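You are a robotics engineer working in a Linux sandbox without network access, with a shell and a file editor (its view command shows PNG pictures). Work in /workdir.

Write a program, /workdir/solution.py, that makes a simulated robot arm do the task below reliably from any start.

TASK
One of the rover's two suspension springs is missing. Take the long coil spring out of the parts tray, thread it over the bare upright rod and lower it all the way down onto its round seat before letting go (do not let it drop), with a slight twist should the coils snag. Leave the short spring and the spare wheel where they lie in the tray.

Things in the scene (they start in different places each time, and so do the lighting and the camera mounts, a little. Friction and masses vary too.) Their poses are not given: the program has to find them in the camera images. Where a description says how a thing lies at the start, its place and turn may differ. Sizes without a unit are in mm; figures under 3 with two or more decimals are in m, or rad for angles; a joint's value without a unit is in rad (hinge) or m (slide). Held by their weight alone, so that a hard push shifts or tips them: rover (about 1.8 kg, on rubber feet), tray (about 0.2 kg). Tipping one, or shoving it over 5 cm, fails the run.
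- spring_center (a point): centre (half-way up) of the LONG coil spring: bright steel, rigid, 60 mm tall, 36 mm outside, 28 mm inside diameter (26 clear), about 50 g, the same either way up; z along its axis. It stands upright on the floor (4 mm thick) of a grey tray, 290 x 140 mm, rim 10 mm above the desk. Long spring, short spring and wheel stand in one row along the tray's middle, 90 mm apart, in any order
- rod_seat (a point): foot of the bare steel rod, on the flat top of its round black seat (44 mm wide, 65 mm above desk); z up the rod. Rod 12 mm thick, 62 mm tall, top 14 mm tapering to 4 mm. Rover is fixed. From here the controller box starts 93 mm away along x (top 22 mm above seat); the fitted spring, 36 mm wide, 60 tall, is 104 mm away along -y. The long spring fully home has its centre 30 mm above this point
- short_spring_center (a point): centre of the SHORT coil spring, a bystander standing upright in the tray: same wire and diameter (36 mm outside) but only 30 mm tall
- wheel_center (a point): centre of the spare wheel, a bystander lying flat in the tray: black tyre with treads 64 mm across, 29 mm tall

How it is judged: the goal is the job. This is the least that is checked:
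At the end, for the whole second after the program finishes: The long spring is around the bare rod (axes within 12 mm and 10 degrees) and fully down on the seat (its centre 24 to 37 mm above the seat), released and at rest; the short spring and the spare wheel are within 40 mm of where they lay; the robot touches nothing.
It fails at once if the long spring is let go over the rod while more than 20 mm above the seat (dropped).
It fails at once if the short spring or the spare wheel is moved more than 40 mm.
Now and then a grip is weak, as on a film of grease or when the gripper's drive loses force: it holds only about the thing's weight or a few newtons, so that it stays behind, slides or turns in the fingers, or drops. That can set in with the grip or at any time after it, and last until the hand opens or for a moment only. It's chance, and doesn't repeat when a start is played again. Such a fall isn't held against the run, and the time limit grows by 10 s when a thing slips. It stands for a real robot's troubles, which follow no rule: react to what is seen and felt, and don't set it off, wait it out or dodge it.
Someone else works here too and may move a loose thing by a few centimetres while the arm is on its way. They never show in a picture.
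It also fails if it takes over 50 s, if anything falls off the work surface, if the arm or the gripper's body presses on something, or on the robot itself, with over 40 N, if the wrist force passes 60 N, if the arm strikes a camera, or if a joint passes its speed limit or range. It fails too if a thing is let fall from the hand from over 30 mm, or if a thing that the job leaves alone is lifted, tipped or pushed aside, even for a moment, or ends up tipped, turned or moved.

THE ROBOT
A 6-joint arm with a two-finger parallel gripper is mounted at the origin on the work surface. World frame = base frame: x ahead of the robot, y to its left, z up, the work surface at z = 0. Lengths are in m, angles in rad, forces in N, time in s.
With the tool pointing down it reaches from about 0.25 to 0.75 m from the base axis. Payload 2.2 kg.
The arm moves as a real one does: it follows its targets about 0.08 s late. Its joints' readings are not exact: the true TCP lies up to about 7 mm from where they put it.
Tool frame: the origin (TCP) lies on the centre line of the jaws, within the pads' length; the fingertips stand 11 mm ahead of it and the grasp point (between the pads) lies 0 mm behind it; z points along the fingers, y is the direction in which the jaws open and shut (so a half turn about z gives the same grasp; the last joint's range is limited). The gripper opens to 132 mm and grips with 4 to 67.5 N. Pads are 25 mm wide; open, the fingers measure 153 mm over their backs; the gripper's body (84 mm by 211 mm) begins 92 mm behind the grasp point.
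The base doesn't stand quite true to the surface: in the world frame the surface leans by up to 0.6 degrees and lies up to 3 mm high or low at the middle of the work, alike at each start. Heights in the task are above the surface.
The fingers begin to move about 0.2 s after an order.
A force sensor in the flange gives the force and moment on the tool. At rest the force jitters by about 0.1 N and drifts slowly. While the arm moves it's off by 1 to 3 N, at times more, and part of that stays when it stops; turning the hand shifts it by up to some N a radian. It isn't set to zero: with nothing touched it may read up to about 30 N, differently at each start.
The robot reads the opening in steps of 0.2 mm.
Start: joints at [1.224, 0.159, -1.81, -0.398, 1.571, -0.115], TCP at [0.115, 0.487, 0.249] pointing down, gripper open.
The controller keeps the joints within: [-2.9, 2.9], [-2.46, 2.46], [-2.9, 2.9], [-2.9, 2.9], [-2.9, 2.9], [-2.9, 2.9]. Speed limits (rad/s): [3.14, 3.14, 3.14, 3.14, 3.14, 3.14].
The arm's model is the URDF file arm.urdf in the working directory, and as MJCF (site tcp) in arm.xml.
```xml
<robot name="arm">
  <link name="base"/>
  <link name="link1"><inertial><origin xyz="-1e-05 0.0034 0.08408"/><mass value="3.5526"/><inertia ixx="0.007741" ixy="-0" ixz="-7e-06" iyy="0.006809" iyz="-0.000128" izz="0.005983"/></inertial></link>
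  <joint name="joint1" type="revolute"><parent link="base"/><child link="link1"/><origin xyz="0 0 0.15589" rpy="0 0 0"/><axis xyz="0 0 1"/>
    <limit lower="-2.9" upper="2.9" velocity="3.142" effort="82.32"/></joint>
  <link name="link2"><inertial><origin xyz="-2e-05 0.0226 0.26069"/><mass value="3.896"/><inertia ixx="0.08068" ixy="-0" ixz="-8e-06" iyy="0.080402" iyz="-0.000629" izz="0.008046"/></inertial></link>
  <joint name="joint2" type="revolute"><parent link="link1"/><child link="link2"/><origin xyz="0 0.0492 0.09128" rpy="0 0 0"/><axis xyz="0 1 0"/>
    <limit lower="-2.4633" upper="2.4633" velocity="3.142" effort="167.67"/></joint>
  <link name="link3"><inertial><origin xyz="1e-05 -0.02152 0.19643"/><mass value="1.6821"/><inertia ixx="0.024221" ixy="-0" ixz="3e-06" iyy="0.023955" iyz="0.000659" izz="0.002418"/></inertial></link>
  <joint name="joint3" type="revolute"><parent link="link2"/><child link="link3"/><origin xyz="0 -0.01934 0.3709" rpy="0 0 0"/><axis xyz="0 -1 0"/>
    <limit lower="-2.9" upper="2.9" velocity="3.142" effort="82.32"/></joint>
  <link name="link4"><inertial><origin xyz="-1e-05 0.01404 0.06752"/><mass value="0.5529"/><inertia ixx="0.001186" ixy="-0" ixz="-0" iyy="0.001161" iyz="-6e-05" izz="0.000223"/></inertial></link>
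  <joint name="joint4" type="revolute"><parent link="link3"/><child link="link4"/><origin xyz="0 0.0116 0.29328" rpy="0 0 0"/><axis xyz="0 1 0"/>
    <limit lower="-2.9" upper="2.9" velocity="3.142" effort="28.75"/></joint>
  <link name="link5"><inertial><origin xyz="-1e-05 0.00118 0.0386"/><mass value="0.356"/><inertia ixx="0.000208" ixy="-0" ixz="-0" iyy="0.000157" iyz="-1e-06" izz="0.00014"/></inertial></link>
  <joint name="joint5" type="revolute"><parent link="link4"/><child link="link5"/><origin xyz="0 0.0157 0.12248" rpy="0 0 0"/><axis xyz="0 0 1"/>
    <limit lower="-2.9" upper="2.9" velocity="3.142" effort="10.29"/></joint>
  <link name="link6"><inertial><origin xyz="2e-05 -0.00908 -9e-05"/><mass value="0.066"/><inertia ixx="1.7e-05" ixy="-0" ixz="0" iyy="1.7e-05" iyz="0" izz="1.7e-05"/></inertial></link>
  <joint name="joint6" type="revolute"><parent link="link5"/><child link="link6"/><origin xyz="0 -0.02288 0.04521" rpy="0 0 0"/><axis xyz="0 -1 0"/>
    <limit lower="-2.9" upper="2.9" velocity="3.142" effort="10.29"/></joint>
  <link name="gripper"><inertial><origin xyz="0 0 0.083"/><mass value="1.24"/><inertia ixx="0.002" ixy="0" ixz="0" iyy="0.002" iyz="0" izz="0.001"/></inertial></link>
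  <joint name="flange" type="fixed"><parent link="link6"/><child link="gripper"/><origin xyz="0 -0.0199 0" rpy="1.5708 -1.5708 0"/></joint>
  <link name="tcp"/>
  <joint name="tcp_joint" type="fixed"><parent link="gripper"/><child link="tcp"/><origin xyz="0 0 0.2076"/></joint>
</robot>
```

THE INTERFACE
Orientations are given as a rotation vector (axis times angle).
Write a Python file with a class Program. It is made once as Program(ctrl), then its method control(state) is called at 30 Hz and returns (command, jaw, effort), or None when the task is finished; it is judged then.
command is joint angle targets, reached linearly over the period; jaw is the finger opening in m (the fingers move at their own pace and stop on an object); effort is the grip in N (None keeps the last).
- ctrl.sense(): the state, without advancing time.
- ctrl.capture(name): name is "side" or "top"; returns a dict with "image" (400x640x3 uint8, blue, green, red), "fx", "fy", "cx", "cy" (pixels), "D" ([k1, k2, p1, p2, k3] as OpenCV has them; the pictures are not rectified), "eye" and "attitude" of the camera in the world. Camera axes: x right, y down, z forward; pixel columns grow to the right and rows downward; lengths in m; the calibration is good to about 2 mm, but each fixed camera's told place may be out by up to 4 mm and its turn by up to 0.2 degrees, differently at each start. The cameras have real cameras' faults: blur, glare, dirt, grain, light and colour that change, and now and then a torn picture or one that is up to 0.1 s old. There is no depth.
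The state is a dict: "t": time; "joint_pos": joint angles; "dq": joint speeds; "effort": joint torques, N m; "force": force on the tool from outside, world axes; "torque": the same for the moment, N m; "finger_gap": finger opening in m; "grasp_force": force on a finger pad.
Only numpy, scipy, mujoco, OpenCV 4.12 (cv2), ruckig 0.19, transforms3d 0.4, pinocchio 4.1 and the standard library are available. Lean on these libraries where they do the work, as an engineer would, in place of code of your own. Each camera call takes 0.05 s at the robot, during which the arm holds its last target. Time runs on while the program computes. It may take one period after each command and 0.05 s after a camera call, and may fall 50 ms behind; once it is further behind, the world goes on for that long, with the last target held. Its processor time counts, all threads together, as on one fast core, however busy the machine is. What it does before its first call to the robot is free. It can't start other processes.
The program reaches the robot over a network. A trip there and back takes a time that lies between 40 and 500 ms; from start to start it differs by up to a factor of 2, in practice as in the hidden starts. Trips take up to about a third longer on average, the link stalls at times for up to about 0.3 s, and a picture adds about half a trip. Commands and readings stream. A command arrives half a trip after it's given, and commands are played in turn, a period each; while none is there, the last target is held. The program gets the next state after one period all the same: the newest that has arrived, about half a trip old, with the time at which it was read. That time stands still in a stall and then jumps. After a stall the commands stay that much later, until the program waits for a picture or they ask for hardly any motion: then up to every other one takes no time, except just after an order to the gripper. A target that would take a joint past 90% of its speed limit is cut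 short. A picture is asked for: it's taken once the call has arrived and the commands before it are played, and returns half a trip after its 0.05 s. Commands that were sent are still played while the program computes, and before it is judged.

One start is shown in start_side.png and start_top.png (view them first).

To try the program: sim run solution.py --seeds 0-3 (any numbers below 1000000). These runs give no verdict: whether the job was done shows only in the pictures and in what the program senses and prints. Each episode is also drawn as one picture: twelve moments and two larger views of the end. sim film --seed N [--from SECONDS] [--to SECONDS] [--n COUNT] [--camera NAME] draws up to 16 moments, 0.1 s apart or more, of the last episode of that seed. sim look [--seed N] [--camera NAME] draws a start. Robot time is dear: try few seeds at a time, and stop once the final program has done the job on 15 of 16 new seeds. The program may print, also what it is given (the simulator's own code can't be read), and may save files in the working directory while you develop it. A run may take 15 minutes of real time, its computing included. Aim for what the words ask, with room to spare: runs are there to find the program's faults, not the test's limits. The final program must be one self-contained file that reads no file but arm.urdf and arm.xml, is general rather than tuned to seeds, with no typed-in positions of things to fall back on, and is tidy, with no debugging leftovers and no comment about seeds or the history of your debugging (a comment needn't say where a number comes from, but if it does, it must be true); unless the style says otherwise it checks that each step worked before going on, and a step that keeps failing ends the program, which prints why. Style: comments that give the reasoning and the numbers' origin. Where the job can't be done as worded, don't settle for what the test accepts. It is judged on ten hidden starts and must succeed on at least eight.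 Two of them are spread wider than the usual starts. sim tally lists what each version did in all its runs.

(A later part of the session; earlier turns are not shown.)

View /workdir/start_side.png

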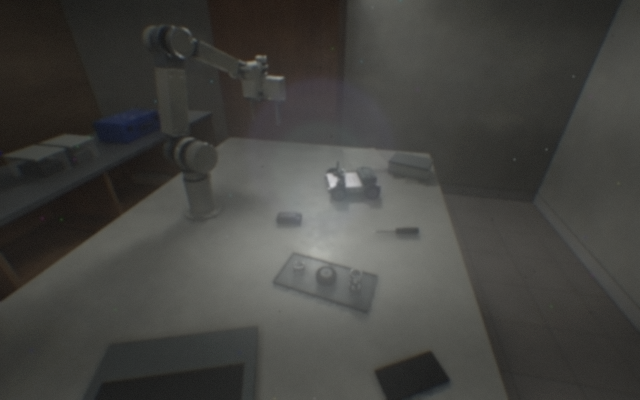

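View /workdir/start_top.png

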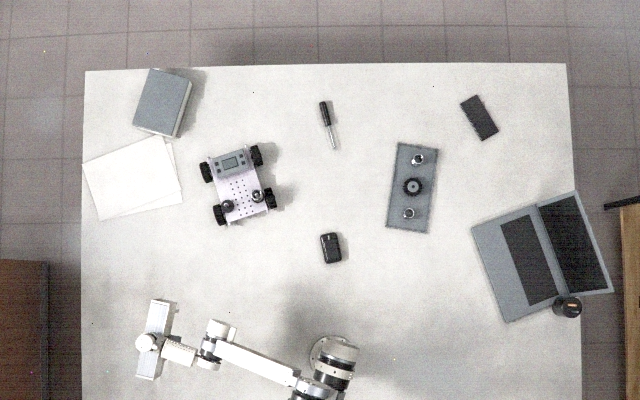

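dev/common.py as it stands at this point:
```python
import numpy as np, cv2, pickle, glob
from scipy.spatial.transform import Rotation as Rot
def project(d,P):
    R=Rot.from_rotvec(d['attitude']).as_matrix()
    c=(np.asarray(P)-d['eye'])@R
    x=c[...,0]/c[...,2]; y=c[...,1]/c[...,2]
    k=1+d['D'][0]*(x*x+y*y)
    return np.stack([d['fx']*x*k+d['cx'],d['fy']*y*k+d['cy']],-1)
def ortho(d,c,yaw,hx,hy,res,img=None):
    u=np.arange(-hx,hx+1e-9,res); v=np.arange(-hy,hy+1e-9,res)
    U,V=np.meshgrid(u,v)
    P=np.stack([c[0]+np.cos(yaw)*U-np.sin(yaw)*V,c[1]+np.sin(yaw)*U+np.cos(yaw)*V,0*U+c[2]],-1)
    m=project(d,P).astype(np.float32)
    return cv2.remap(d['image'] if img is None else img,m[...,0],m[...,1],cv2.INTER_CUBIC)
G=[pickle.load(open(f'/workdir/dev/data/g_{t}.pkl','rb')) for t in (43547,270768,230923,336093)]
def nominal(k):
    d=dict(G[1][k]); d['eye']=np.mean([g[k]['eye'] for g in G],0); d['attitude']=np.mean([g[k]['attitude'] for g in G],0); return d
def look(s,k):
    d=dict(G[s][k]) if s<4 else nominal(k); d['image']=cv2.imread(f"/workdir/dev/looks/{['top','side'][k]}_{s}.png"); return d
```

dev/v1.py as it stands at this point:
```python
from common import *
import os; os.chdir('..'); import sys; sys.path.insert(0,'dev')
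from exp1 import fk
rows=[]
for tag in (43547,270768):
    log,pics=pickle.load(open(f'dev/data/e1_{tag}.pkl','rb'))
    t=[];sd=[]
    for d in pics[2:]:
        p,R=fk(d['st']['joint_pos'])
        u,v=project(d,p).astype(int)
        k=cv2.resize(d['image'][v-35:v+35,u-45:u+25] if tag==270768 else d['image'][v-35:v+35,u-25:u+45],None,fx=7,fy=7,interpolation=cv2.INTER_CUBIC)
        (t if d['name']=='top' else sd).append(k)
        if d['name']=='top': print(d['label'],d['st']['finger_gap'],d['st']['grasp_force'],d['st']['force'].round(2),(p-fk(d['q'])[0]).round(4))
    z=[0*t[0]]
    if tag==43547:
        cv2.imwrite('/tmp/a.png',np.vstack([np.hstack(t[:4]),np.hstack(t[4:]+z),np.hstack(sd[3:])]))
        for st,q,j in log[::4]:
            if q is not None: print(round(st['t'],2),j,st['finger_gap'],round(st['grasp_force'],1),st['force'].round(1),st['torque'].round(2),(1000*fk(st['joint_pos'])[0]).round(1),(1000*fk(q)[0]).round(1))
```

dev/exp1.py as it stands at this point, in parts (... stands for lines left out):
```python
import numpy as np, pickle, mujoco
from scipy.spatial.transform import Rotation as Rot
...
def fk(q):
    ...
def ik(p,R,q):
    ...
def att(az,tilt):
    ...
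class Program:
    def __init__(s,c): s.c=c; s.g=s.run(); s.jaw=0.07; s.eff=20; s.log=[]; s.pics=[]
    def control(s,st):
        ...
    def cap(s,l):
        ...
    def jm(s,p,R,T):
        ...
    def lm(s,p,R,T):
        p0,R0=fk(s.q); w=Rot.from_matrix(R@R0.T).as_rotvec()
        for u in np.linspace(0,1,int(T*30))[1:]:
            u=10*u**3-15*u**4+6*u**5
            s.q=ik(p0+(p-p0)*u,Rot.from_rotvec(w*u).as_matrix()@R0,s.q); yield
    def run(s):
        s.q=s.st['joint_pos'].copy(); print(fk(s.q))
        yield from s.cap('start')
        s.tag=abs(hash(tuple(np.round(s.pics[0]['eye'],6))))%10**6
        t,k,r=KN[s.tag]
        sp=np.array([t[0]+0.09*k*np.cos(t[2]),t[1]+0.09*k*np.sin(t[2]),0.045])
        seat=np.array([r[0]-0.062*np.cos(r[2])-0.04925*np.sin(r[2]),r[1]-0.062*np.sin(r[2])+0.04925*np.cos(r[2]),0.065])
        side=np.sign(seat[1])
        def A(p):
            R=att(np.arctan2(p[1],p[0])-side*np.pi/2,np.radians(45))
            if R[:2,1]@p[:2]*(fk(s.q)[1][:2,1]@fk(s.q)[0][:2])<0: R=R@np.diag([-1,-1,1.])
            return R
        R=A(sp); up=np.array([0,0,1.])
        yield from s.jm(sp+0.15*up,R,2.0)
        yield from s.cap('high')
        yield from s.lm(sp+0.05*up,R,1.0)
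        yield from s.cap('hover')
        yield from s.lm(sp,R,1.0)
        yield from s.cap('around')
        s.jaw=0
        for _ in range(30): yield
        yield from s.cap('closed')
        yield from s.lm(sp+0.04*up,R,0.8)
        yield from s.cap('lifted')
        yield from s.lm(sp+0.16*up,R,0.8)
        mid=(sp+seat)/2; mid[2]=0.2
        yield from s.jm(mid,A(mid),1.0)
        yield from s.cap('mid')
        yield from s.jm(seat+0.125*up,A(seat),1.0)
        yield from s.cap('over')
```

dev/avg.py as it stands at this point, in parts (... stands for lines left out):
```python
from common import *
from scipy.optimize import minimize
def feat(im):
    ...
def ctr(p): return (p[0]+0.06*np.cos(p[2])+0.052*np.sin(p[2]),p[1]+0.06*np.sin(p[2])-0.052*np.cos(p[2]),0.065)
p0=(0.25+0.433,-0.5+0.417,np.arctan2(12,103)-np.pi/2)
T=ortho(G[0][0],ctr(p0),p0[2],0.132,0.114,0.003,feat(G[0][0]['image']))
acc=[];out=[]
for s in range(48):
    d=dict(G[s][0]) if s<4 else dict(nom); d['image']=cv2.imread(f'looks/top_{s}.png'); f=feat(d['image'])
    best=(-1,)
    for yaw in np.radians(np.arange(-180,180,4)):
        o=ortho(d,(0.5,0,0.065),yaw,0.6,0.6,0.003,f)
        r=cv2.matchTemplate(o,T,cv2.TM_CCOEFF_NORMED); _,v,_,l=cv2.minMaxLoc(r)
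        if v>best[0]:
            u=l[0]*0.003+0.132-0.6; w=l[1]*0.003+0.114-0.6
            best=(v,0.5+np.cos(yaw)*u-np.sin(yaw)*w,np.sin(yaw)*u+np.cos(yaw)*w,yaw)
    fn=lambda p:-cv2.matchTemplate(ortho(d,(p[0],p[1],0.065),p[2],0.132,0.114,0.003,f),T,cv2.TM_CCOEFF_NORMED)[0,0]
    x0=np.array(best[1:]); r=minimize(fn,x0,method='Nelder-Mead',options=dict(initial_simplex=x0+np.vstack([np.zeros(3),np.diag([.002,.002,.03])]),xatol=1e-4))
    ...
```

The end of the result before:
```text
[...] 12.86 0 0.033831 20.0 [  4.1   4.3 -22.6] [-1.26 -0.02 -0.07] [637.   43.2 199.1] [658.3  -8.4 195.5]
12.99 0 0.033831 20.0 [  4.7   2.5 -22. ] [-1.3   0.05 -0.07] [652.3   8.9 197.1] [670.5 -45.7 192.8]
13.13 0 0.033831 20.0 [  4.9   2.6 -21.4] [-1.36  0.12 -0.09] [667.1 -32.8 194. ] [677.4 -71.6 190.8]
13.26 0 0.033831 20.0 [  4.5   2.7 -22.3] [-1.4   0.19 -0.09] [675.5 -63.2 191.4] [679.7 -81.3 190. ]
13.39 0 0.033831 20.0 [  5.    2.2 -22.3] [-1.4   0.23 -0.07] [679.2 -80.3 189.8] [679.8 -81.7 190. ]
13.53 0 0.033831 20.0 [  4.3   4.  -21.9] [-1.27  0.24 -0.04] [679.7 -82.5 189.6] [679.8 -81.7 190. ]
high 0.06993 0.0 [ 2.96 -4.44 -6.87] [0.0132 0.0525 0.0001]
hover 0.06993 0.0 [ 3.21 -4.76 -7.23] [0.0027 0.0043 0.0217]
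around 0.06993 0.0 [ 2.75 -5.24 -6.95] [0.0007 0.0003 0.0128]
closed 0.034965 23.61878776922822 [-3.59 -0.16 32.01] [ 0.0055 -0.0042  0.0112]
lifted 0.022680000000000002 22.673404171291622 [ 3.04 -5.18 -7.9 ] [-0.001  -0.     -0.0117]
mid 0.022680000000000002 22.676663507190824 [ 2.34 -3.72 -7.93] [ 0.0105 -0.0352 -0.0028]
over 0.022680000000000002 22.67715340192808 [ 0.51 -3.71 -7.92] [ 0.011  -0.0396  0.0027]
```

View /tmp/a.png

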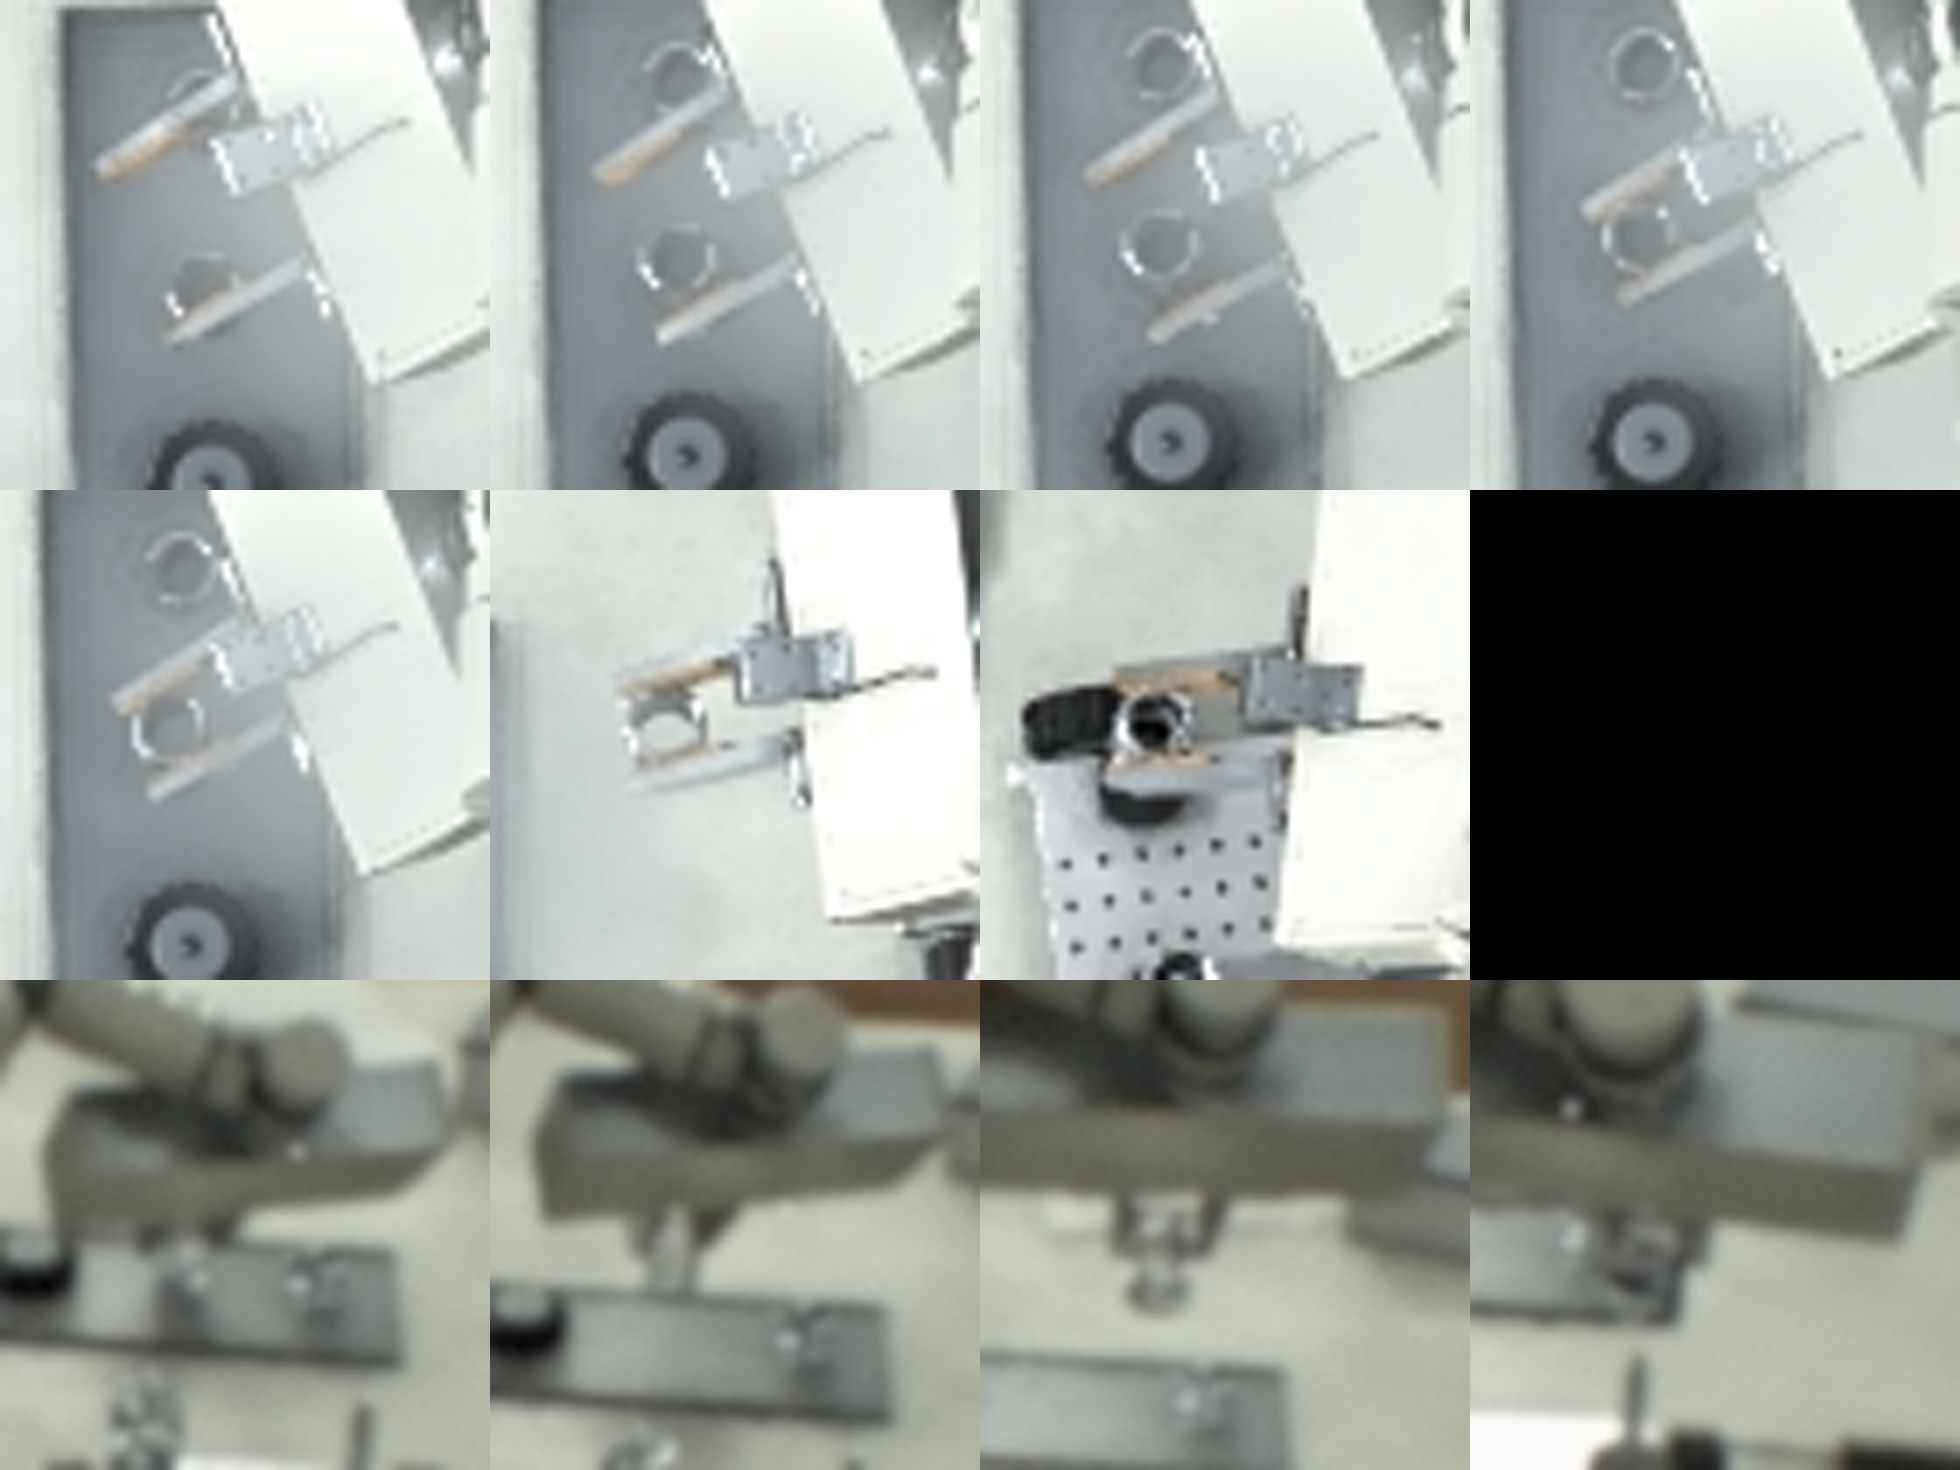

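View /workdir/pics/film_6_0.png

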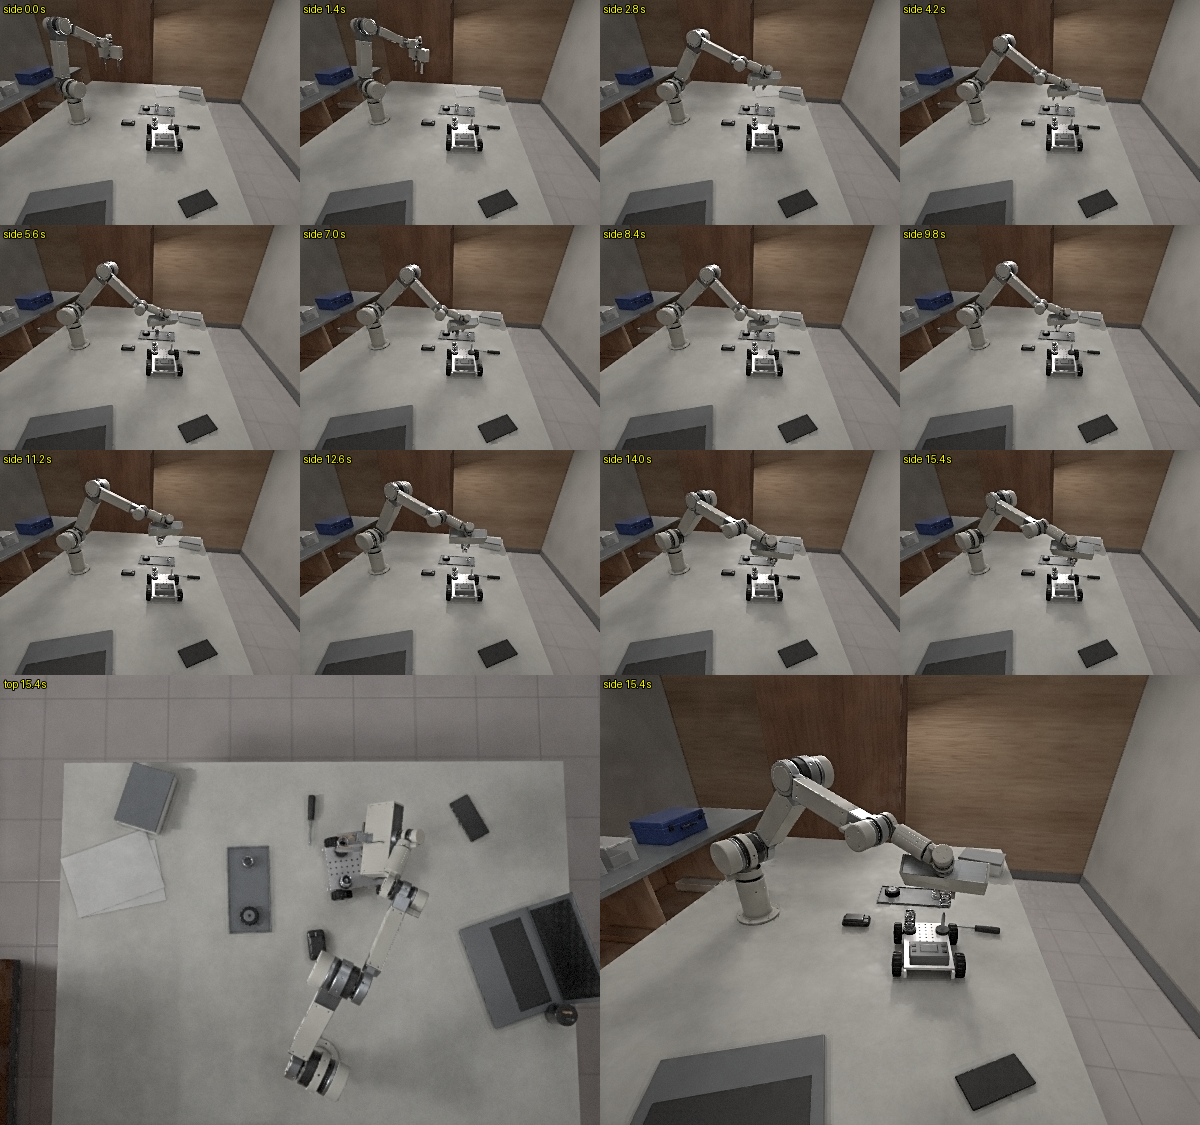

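```bash
cd /workdir/dev; cat > v2.py <<'E'
from common import *
import os; os.chdir('..'); import sys; sys.path.insert(0,'dev')
from exp1 import fk
out=[]
for tag,labs in ((43547,('hover','mid','over')),(270768,('high','mid','over'))):
    log,pics=pickle.load(open(f'dev/data/e1_{tag}.pkl','rb'))
    row=[]
    for d in pics:
        if d['name']!='top' or d['label'] not in labs: continue
        p,R=fk(d['st']['joint_pos'])
        if R[2,0]<0: R=R@np.diag([-1,-1,1])
        Z,Y=np.meshgrid(np.arange(-240,40,.4),np.arange(-130,130,.4))
        P=p+(np.stack([0*Y+12.5,Y,Z],-1)/1000)@R.T
        m=project(d,P).astype(np.float32); a=cv2.remap(d['image'],m[...,0],m[...,1],cv2.INTER_CUBIC)
        a=cv2.normalize(a,None,0,255,cv2.NORM_MINMAX)
        for k in range(-240,40,20): x=int((k+240)/.4); cv2.line(a,(x,0),(x,10),(0,0,255)); cv2.putText(a,str(k),(x-15,22),0,0.35,(0,0,255))
        for k in range(-120,130,20): y=int((k+130)/.4); cv2.line(a,(0,y),(10,y),(0,0,255)); cv2.putText(a,str(k),(12,y+3),0,0.35,(0,0,255))
        row.append(a)
    out.append(np.hstack(row))
cv2.imwrite('/tmp/a.png',np.vstack(out))
E
python v2.py
```

View /tmp/a.png

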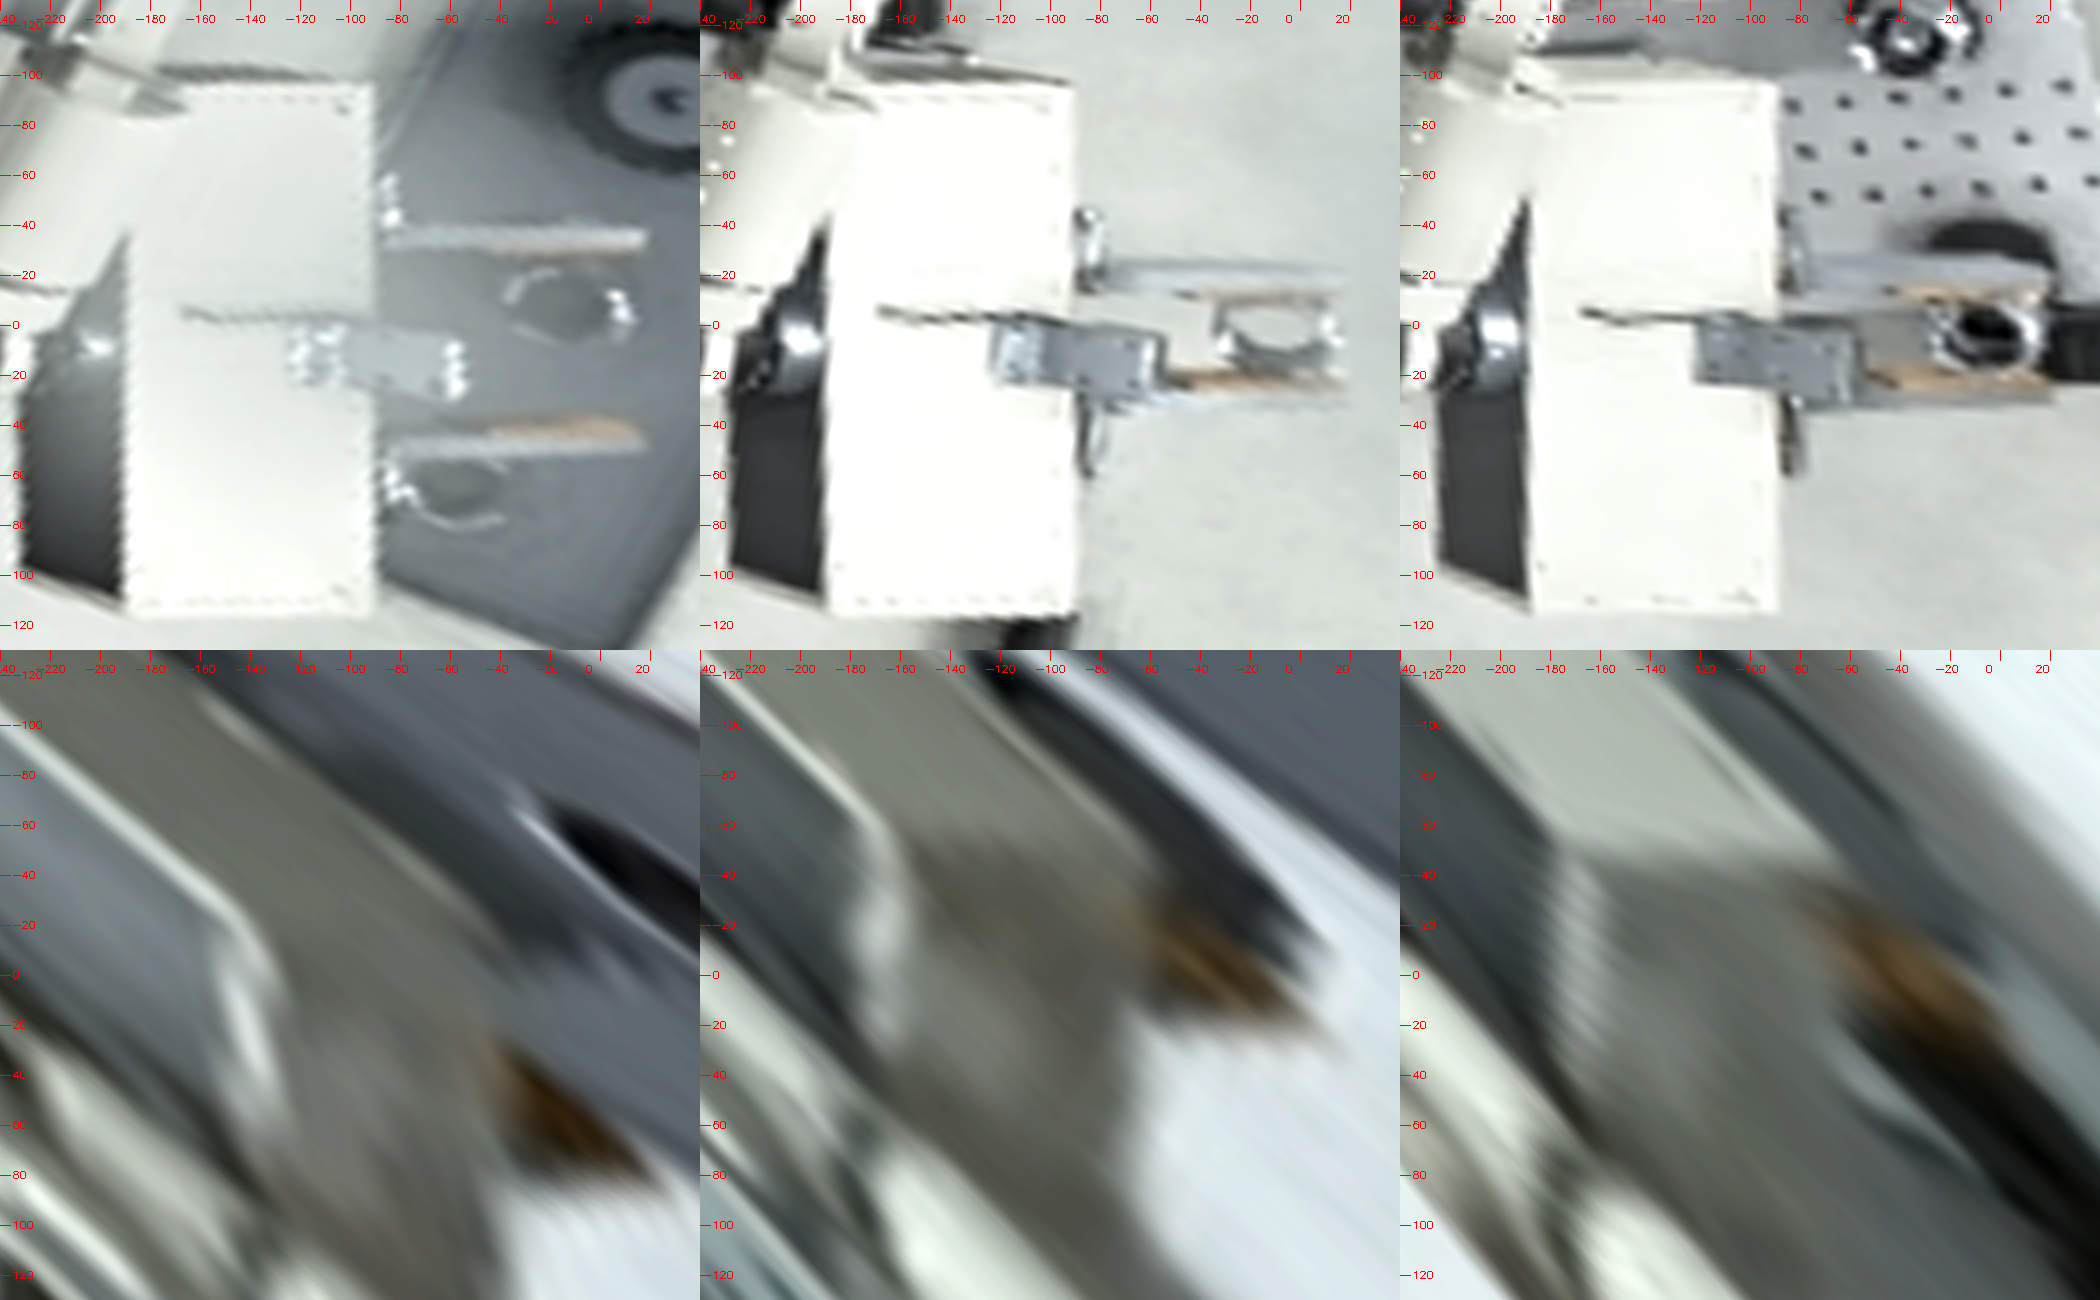

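```bash
cd /workdir; python - <<'E'
s=open('dev/exp1.py').read()
s=s[:s.index("    def run(s):")]+'''    def run(s):
        s.q=s.st['joint_pos'].copy(); s.tag='shape'; s.jaw=0.034
        for q5,q6 in ((2.356,1.571),(2.85,1.571),(2.85,0.0)):
            q0=s.q.copy(); q1=np.array([0.0,0.05,-1.2,0.321,q5,q6])
            for u in np.linspace(0,1,50)[1:]:
                s.q=q0+(q1-q0)*(10*u**3-15*u**4+6*u**5); yield
            yield from s.cap('x'); print(fk(s.q))
'''
open('dev/exp2.py','w').write(s)
E
sim run dev/exp2.py --seeds 7; cd dev;  cat > v2.py <<'E'
from common import *
import os; os.chdir('..'); import sys; sys.path.insert(0,'dev')
from exp1 import fk
log,pics=pickle.load(open(f'dev/data/e1_shape.pkl','rb'))
row=[]
for i,d in enumerate(pics[::2]):
        p,R=fk(d['st']['joint_pos'])
        sg=np.sign(R[2,0]) if i<2 else 1
        Z,Y=np.meshgrid(np.arange(-240,40,.4),np.arange(-130,130,.4))
        P=p+((np.stack([0*Y+12.5*sg,Y,Z],-1) if i<2 else np.stack([Y,0*Y,Z],-1))/1000)@R.T
        print(R.T@(d['eye']-p)/np.linalg.norm(d['eye']-p))
        m=project(d,P).astype(np.float32); a=cv2.remap(d['image'],m[...,0],m[...,1],cv2.INTER_CUBIC)
        for k in range(-240,40,20): x=int((k+240)/.4); cv2.line(a,(x,0),(x,10),(0,0,255)); cv2.putText(a,str(k),(x-15,22),0,0.35,(0,0,255))
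        for k in range(-120,130,20): y=int((k+130)/.4); cv2.line(a,(0,y),(10,y),(0,0,255)); cv2.putText(a,str(k),(12,y+3),0,0.35,(0,0,255))
        row.append(a)
cv2.imwrite('/tmp/a.png',np.hstack(row))
E
python v2.py
```

View /tmp/a.png

```text
seed 7: ran (8.94 s)
  peaks (forces smoothed over 0.04 s; joint_speed as a share of its limit): {'wrist_N': 4.22, 'joint_speed': 0.61}
  printed:
    (array([0.46451018, 0.23417096, 0.53297024]), array([[-3.51337092e-04, -9.99999928e-01, -1.40373506e-04],
           [-7.07244278e-01,  1.49241407e-04,  7.06969242e-01],
           [-7.06969170e-01,  3.47662876e-04, -7.07244280e-01]]))
    (array([0.46453158, 0.29697077, 0.63807132]), array([[-4.02421995e-04, -9.99999918e-01, -5.48783630e-05],
           [-2.87478006e-01,  6.31256824e-05,  9.57787237e-01],
           [-9.57787155e-01,  4.01210974e-04, -2.87478008e-01]]))
    (array([0.46453082, 0.29697099, 0.63807205]), array([[ 9.99999979e-01, -1.98749015e-04, -5.85508377e-05],
           [-1.05596570e-06, -2.87474494e-01,  9.57788294e-01],
           [-2.07191353e-04, -9.57788273e-01, -2.87474488e-01]]))
seed 7 drawn, picture: /workdir/pics/film_7_7.png
1 run
[-0.62650776  0.11125262 -0.7714343 ]
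[-0.89903413  0.11636241 -0.42213437]
[-0.11632525 -0.89904194 -0.42212798]
```

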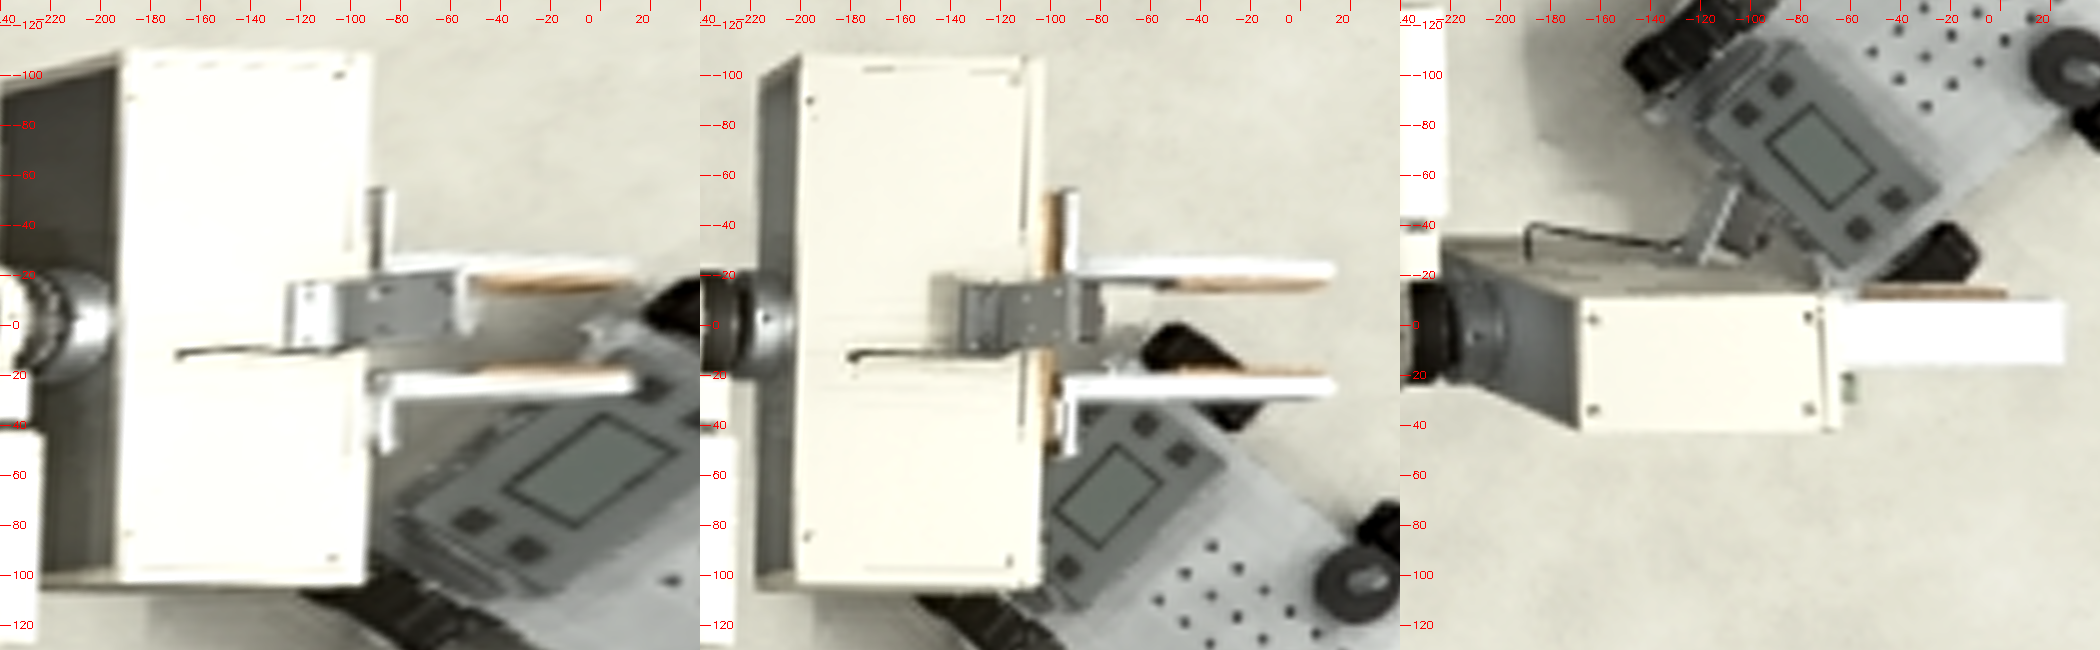

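```bash
cd /workdir/dev; cat > vis.py <<'E'
from functools import cached_property
import cv2
import numpy as np
from scipy.optimize import minimize
from scipy.spatial.transform import Rotation
cv2.setNumThreads(1)
MM = 1e-3
UP = np.array([0.0, 0.0, 1.0])

def heading(a):
    return np.array([np.cos(a), np.sin(a), 0.0])

def axes(a):
    return np.array([heading(a), heading(a + np.pi / 2)])

def blur(img, sigma):
    return cv2.GaussianBlur(img, (0, 0), sigma)

def band_pass(img, pixel=1.0):
    return blur(img, 0.6 * pixel) - blur(img, 3.0 * pixel)

class Picture:
    def __init__(self, shots):
        s = shots[0]
        self.bgr = np.median([x["image"] for x in shots], axis=0).astype(np.float32) if len(shots) > 1 else s["image"].astype(np.float32)
        self.grey = self.bgr.mean(axis=2)
        self.eye = np.array(s["eye"])
        self.rot = Rotation.from_rotvec(s["attitude"]).as_matrix()
        self.focal, self.centre, self.lens = (s["fx"], s["fy"]), (s["cx"], s["cy"]), s["D"]

    def project(self, points):
        c = (points - self.eye) @ self.rot
        x, y = c[..., 0] / c[..., 2], c[..., 1] / c[..., 2]
        k1, k2, p1, p2, k3 = self.lens
        r2 = x * x + y * y
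        radial = 1 + r2 * (k1 + r2 * (k2 + r2 * k3))
        u = x * radial + 2 * p1 * x * y + p2 * (r2 + 2 * x * x)
        v = y * radial + 2 * p2 * x * y + p1 * (r2 + 2 * y * y)
        return np.stack([u * self.focal[0] + self.centre[0], v * self.focal[1] + self.centre[1]], axis=-1)

    def at_height(self, points, z):
        ray = points - self.eye
        return self.eye + ray * (z - self.eye[2]) / ray[..., 2:]

    def sample(self, img, points):
        return cv2.remap(img, self.project(points).astype(np.float32), None, cv2.INTER_CUBIC, borderMode=cv2.BORDER_REPLICATE)

    def patch(self, img, centre, plane, half, step):
        u, v = grid(half, step)
        return self.sample(img, centre + u[..., None] * plane[0] + v[..., None] * plane[1])

    @cached_property
    def detail(self):
        h = band_pass(self.grey)
        return h / np.sqrt(blur(h * h, 6) + (0.03 * blur(self.grey, 8)) ** 2 + 1)

def grid(half, step):
    return np.meshgrid(*(step * np.arange(-round(h / step), round(h / step) + 1) for h in half))

def peak(score, step):
    _, best, _, (i, j) = cv2.minMaxLoc(score)
    return best, (np.array([i, j]) - (np.array(score.shape[::-1]) - 1) / 2) * step

# x, y, z, half length, half width (None: disc), grey
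ROVER = dict(z=0.060, half=(0.132, 0.116), shapes=(
    [(x, y, 50, 34, 14, 0.1) for x in (-75, 73) for y in (-87, 87)]
    + [(0, 0, 60, 109, 70, 0.9), (71, 0, 87, 37, 58, 0.55), (73, 0, 87, 17, 26, 0.25), (73, 0, 87, 14, 23, 0.5)]
    + [(x, y, 87, 5, 5, 0.25) for x in (61, 86) for y in (-42, 42)]
    + [(x, y, 60, 2.8, None, 0.0) for x in range(-99, 10, 18) for y in (-20, 0, 20)]
    + [(-59, 52, 65, 22, None, 0.2), (-59, -52, 65, 22, None, 0.2), (-59, -52, 110, 17, None, 0.5)]))
SEAT = np.array([-59, 52]) * MM
TRAY = dict(z=0.008, half=(0.164, 0.088), shapes=[(0, 0, 8, 145, 70, 0.35), (0, 0, 8, 141, 66, 0.55)])
WHEEL = dict(z=0.030, half=(0.040, 0.040), desk=0.5, shapes=[(0, 0, 25, 32, None, 0.1), (0, 0, 33, 17, None, 0.7), (0, 0, 33, 4, None, 0.2)])
RING = dict(z=0.0, half=(0.026, 0.026), desk=0.5, shapes=[(0, 0, 0, 18, None, 0.9), (0, 0, 0, 14, None, 0.35)])

def paint(model, step, lean=np.zeros(2)):
    u, v = grid(model["half"], step)
    img = np.full(u.shape, model.get("desk", 1.0))
    for x, y, z, a, b, grey in model["shapes"]:
        du, dv = (w - c * MM - k * (z * MM - model["z"]) for w, c, k in zip((u, v), (x, y), lean))
        outside = np.hypot(du, dv) - a * MM if b is None else np.maximum(abs(du) - a * MM, abs(dv) - b * MM)
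        img += (grey - img) * np.clip(0.5 - outside / step, 0, 1)
    return band_pass(img.astype(np.float32), 3.3 * MM / step)

def match(img, template):
    return cv2.matchTemplate(img, template, cv2.TM_CCOEFF_NORMED)

def turned(model, span):
    t = paint(model, 4 * MM)
    n = int(np.hypot(*t.shape)) // 2
    out = []
    for deg in range(0, span, 4):
        m = cv2.getRotationMatrix2D(((t.shape[1] - 1) / 2, (t.shape[0] - 1) / 2), -deg, 1)
        m[:, 2] += n - (np.array(t.shape[::-1]) - 1) / 2
        out.append((np.radians(deg), cv2.warpAffine(t, m, (2 * n + 1, 2 * n + 1))))
    return out

def refine(pic, model, centre, yaw):
    step = 2 * MM
    lean = axes(yaw) @ (pic.at_height(centre + UP * MM, centre[2]) - centre) / MM
    t = paint(model, step, lean)
    def misfit(p):
        return -match(pic.patch(pic.detail, np.r_[p[:2], centre[2]], axes(p[2]), model["half"], step), t)[0, 0]
    p = np.r_[centre[:2], yaw]
    r = minimize(misfit, p, method="Nelder-Mead", options=dict(initial_simplex=np.vstack([p, p + np.diag([2 * MM, 2 * MM, 0.03])]), xatol=3e-4, fatol=1e-3))
    return -r.fun, np.r_[r.x[:2], centre[2]], r.x[2]

def locate(pic, model, templates):
    centre = np.array([0.5, 0, model["z"]])
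    img = pic.patch(pic.detail, centre, axes(0), (0.48, 0.76), 4 * MM)
    found = [(*peak(cv2.matchTemplate(img, t, cv2.TM_CCORR), 4 * MM), yaw) for yaw, t in templates]
    _, xy, yaw = max(found, key=lambda f: f[0])
    return refine(pic, model, centre + np.r_[xy, 0], yaw)

def spot(pic, model, near, reach):
    img = pic.patch(pic.detail, near, axes(0), np.add(model["half"], reach), MM / 2)
    score, xy = peak(match(img, paint(model, MM / 2)), MM / 2)
    return score, near + np.r_[xy, 0]
E
cat > t1.py <<'E'
from common import *
from vis import *
import time
LAB=[0,-1,0,-1,0,1,0,-1,0,0,0,1,0,-1,1,0,-1,-1,0,1,-1,1,1,0,1,0,0,1,1,1,-1,1,-1,-1,0,0,0,-1,-1,1,1,-1,-1,1,1,-1,0,1]
TR,TT=turned(ROVER,360),turned(TRAY,180)
res=[]
for s in range(48):
    t0=time.process_time()
    p=Picture([look(s,0)])
    rs,rc,ry=locate(p,ROVER,TR); ts,tc,ty=locate(p,TRAY,TT)
    if np.cos(ty)<0: ty-=np.pi
    seat=rc+SEAT@axes(ry); seat[2]=0.065
    DISC=dict(z=0,half=(0.028,0.028),shapes=[(0,0,0,22,None,0.2)])
    ds,dc=spot(p,DISC,seat,0.006)
    slots=[tc+0.09*k*heading(ty) for k in (-1,0,1)]
    w=[spot(p,WHEEL,np.r_[x[:2],0.03],0.01) for x in slots]; iw=np.argmax([x[0] for x in w])
    txt=''; rings=[]
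    for i in range(3):
        if i==iw: continue
        c=np.r_[slots[i][:2],0.045]; sc,r=spot(p,RING,c,0.012)
        lean=(p.at_height(c+UP*MM,c[2])-c)/MM; e=r-c
        h=45+e@lean/(lean@lean)*1000; perp=np.cross(lean,e)[2]/np.linalg.norm(lean)*1000
        rings.append((i-1==LAB[s],sc,h,perp,np.linalg.norm(lean),i-1))
    rings.sort(reverse=True)
    print(s,'rov %.2f tray %.2f wh %.2f/%.2f'%(rs,ts,w[iw][0],sorted(x[0] for x in w)[1]),(axes(ty)@(w[iw][1]-slots[iw])*1000).round(1),'seat',(axes(ry)@(dc-seat)*1000).round(1),' | '.join('%d %.2f h%3.0f p%4.1f'%r[:4] for r in rings),'dh %.0f lean %.2f'%(rings[0][2]-rings[1][2],rings[0][4]),'%.2fs'%(time.process_time()-t0))
    res.append((tc,ty,iw-1,rings,rc,ry))
pickle.dump((res,LAB),open('t1.pkl','wb'))
E
python t1.py
```

```text
0 rov 0.71 tray 0.76 wh 0.88/0.12 [0.  0.5] seat [ 0.9 -0.6] 1 0.73 h 74 p 0.3 | 0 0.81 h 35 p 0.8 dh 39 lean 0.15 0.32s
1 rov 0.66 tray 0.74 wh 0.82/0.07 [ 0.9 -0.4] seat [ 0.8 -1.4] 1 0.83 h 79 p 2.6 | 0 0.70 h 49 p 2.4 dh 30 lean 0.16 0.32s
2 rov 0.69 tray 0.65 wh 0.81/0.09 [-0.6  1.9] seat [ 1.4 -2.1] 1 0.73 h 78 p 2.3 | 0 0.73 h 58 p 1.5 dh 20 lean 0.18 0.37s
3 rov 0.61 tray 0.62 wh 0.89/0.06 [-0.1  2.1] seat [ 1.5 -2.4] 1 0.65 h 48 p 3.3 | 0 0.57 h 29 p 5.2 dh 19 lean 0.14 0.32s
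4 rov 0.73 tray 0.61 wh 0.86/0.11 [1.2 2.9] seat [ 1.5 -2. ] 1 0.79 h 87 p 2.8 | 0 0.70 h 44 p 3.2 dh 43 lean 0.13 0.31s
5 rov 0.66 tray 0.70 wh 0.86/0.16 [-0.   1.1] seat [ 0.5 -1.5] 1 0.66 h 58 p 2.7 | 0 0.67 h 35 p 2.1 dh 23 lean 0.23 0.35s
6 rov 0.74 tray 0.73 wh 0.86/0.11 [-0.5  0.2] seat [ 0.8 -1.9] 1 0.79 h 65 p 1.5 | 0 0.74 h 42 p 1.1 dh 23 lean 0.15 0.34s
7 rov 0.69 tray 0.76 wh 0.89/0.15 [-0.   0.5] seat [-0.9 -1.8] 1 0.60 h 53 p 2.6 | 0 0.73 h 32 p 2.5 dh 21 lean 0.19 0.31s
8 rov 0.66 tray 0.76 wh 0.88/0.24 [-0.5 -0. ] seat [-0.8 -2.1] 1 0.82 h 58 p 0.8 | 0 0.71 h 47 p 0.7 dh 10 lean 0.11 0.37s
9 rov 0.63 tray 0.65 wh 0.85/0.16 [-0.9  2.4] seat [ 1.7 -1.2] 1 0.70 h 58 p 4.8 | 0 0.73 h 30 p 4.5 dh 27 lean 0.23 0.35s
10 rov 0.70 tray 0.68 wh 0.87/0.09 [0.1 1.6] seat [ 1.5 -2.5] 1 0.73 h 79 p 1.9 | 0 0.63 h 38 p 2.7 dh 41 lean 0.10 0.33s
11 rov 0.70 tray 0.67 wh 0.85/0.21 [1.  3.2] seat [ 0.7 -1.6] 1 0.83 h 80 p 2.8 | 0 0.74 h 59 p 2.7 dh 20 lean 0.13 0.35s
12 rov 0.67 tray 0.65 wh 0.83/0.23 [-0.6  2. ] seat [ 0.4 -0.3] 1 0.84 h 66 p 2.7 | 0 0.81 h 28 p 2.5 dh 38 lean 0.11 0.38s
13 rov 0.66 tray 0.73 wh 0.85/0.19 [-1.2  0.8] seat [-0.8 -1.3] 1 0.71 h 50 p 1.8 | 0 0.71 h 29 p 1.3 dh 21 lean 0.19 0.41s
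14 rov 0.65 tray 0.70 wh 0.88/0.08 [1.  1.2] seat [ 1.2 -2.2] 1 0.86 h 61 p 1.7 | 0 0.76 h 34 p 2.0 dh 27 lean 0.16 0.45s
15 rov 0.72 tray 0.73 wh 0.84/0.12 [-0.5  1.4] seat [ 1.7 -1.9] 1 0.88 h 94 p 0.8 | 0 0.80 h 75 p-0.6 dh 19 lean 0.10 0.51s
16 rov 0.61 tray 0.71 wh 0.86/0.13 [2.  0.6] seat [ 0.1 -3.8] 1 0.61 h 60 p 4.4 | 0 0.72 h 38 p 3.3 dh 22 lean 0.23 0.42s
17 rov 0.70 tray 0.74 wh 0.85/0.10 [-0.4  1. ] seat [ 1.4 -3.2] 1 0.76 h 73 p 2.4 | 0 0.66 h 43 p 2.1 dh 31 lean 0.11 0.37s
18 rov 0.63 tray 0.66 wh 0.85/0.07 [-0.3  2. ] seat [-0.9 -1.3] 1 0.64 h 56 p 3.9 | 0 0.68 h 32 p 3.5 dh 24 lean 0.22 0.37s
19 rov 0.63 tray 0.72 wh 0.90/0.16 [0.7 0.9] seat [ 0.3 -2.7] 1 0.69 h 52 p 2.6 | 0 0.70 h 28 p 2.7 dh 23 lean 0.21 0.39s
20 rov 0.67 tray 0.70 wh 0.85/0.20 [-0.6  1. ] seat [ 0.8 -2.6] 1 0.70 h 52 p 1.6 | 0 0.78 h 29 p 1.6 dh 23 lean 0.16 0.36s
21 rov 0.71 tray 0.71 wh 0.81/0.07 [0.  1.1] seat [ 1.5 -1.6] 1 0.78 h 83 p 0.4 | 0 0.69 h 54 p 0.9 dh 29 lean 0.16 0.41s
22 rov 0.63 tray 0.73 wh 0.89/0.21 [-0.2  0.7] seat [ 2.2 -1.1] 1 0.63 h 57 p 3.0 | 0 0.80 h 27 p 0.6 dh 31 lean 0.19 0.38s
23 rov 0.67 tray 0.68 wh 0.83/0.11 [-0.2  1.6] seat [ 1.7 -2.3] 1 0.83 h 71 p 2.6 | 0 0.72 h 41 p 3.5 dh 30 lean 0.18 0.51s
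24 rov 0.68 tray 0.70 wh 0.88/0.14 [-0.6  1.5] seat [ 1. -2.] 1 0.60 h 50 p 2.3 | 0 0.70 h 24 p 1.2 dh 26 lean 0.22 0.52s
25 rov 0.65 tray 0.67 wh 0.81/0.13 [1.7 2. ] seat [ 2.  -2.4] 1 0.70 h109 p 2.0 | 0 0.76 h110 p 3.3 dh -1 lean 0.10 0.53s
26 rov 0.64 tray 0.71 wh 0.82/0.13 [-0.9  1.6] seat [-1.3 -2.7] 1 0.83 h 73 p 1.6 | 0 0.79 h 55 p 2.1 dh 18 lean 0.18 0.55s
27 rov 0.68 tray 0.75 wh 0.91/0.23 [0.4 0.6] seat [-0.9 -0.5] 1 0.77 h 59 p-0.2 | 0 0.79 h 31 p 0.2 dh 28 lean 0.24 0.48s
28 rov 0.70 tray 0.76 wh 0.93/0.24 [0.  0.5] seat [ 1.4 -0.7] 1 0.86 h 60 p 0.5 | 0 0.75 h 36 p-0.4 dh 24 lean 0.11 0.45s
29 rov 0.73 tray 0.66 wh 0.87/0.09 [0.4 2. ] seat [ 0.5 -2.2] 1 0.80 h 89 p 2.1 | 0 0.84 h 68 p 1.8 dh 21 lean 0.11 0.54s
30 rov 0.63 tray 0.64 wh 0.85/0.13 [-0.2  2.2] seat [ 1.  -1.9] 1 0.80 h101 p-0.4 | 0 0.80 h 66 p 0.8 dh 35 lean 0.10 0.50s
31 rov 0.67 tray 0.66 wh 0.88/0.19 [1.3 1.3] seat [ 1.7 -2.3] 1 0.61 h 50 p 3.0 | 0 0.76 h 28 p 2.3 dh 22 lean 0.19 0.46s
32 rov 0.61 tray 0.71 wh 0.85/0.08 [-0.2  1.1] seat [ 0.1 -2.2] 1 0.74 h 49 p 1.4 | 0 0.74 h 30 p 2.8 dh 18 lean 0.17 0.53s
33 rov 0.61 tray 0.66 wh 0.86/0.07 [-0.3  1.1] seat [-0.1 -2.1] 1 0.72 h 47 p-0.6 | 0 0.81 h 30 p 2.1 dh 17 lean 0.15 0.51s
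34 rov 0.67 tray 0.76 wh 0.90/0.08 [0.6 0.4] seat [ 0.1 -2.2] 1 0.82 h 73 p-0.1 | 0 0.71 h 38 p 0.1 dh 35 lean 0.11 0.34s
35 rov 0.65 tray 0.63 wh 0.85/0.08 [1.1 1.1] seat [ 0.3 -1.5] 1 0.77 h 50 p 2.5 | 0 0.69 h 18 p 0.7 dh 32 lean 0.14 0.34s
36 rov 0.69 tray 0.67 wh 0.78/0.16 [1.  0.4] seat [ 1.5 -3.2] 1 0.71 h 79 p 0.3 | 0 0.71 h 49 p 0.2 dh 29 lean 0.15 0.38s
37 rov 0.72 tray 0.74 wh 0.88/0.02 [-0.5  0.9] seat [ 1.4 -2.3] 1 0.71 h 66 p 0.4 | 0 0.71 h 29 p 1.2 dh 36 lean 0.15 0.37s
38 rov 0.59 tray 0.69 wh 0.85/0.08 [1.5 1. ] seat [ 0.6 -2.4] 1 0.79 h114 p 0.3 | 0 0.79 h 54 p 0.3 dh 59 lean 0.07 0.41s
39 rov 0.62 tray 0.75 wh 0.86/0.27 [0.8 1.4] seat [-0.1 -3.6] 1 0.69 h 49 p 0.8 | 0 0.76 h 24 p 0.9 dh 25 lean 0.15 0.36s
40 rov 0.69 tray 0.72 wh 0.92/0.10 [0.3 0.6] seat [-1.2 -0.7] 1 0.56 h 51 p 0.9 | 0 0.64 h 25 p 0.5 dh 25 lean 0.23 0.34s
41 rov 0.60 tray 0.68 wh 0.84/0.10 [0.4 1. ] seat [-0.4 -2.1] 1 0.82 h 77 p 1.9 | 0 0.75 h 45 p 2.5 dh 32 lean 0.15 0.34s
42 rov 0.60 tray 0.52 wh 0.82/0.16 [0.8 1.6] seat [-0.9 -2.4] 1 0.66 h 91 p-0.3 | 0 0.66 h 56 p-0.1 dh 35 lean 0.11 0.33s
43 rov 0.60 tray 0.63 wh 0.86/0.09 [-0.7  1.9] seat [-1.8 -1.8] 1 0.65 h 86 p 1.6 | 0 0.56 h 66 p 1.7 dh 20 lean 0.12 0.34s
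44 rov 0.58 tray 0.62 wh 0.85/0.13 [0.2 3.8] seat [-1.7 -2.2] 1 0.79 h 82 p 2.9 | 0 0.80 h 68 p 2.5 dh 14 lean 0.13 0.34s
45 rov 0.65 tray 0.68 wh 0.90/0.03 [0.2 0.5] seat [-1. -2.] 1 0.83 h 71 p 0.9 | 0 0.72 h 43 p 1.4 dh 28 lean 0.12 0.36s
46 rov 0.55 tray 0.59 wh 0.81/0.13 [-0.8  2.4] seat [ 0.2 -2.2] 1 0.63 h 86 p 1.6 | 0 0.63 h 67 p 2.1 dh 19 lean 0.16 0.38s
47 rov 0.66 tray 0.66 wh 0.87/0.16 [-0.3  1.6] seat [ 0.7 -0.9] 1 0.72 h 72 p 1.9 | 0 0.72 h 64 p 2.4 dh 9 lean 0.15 0.33s
```

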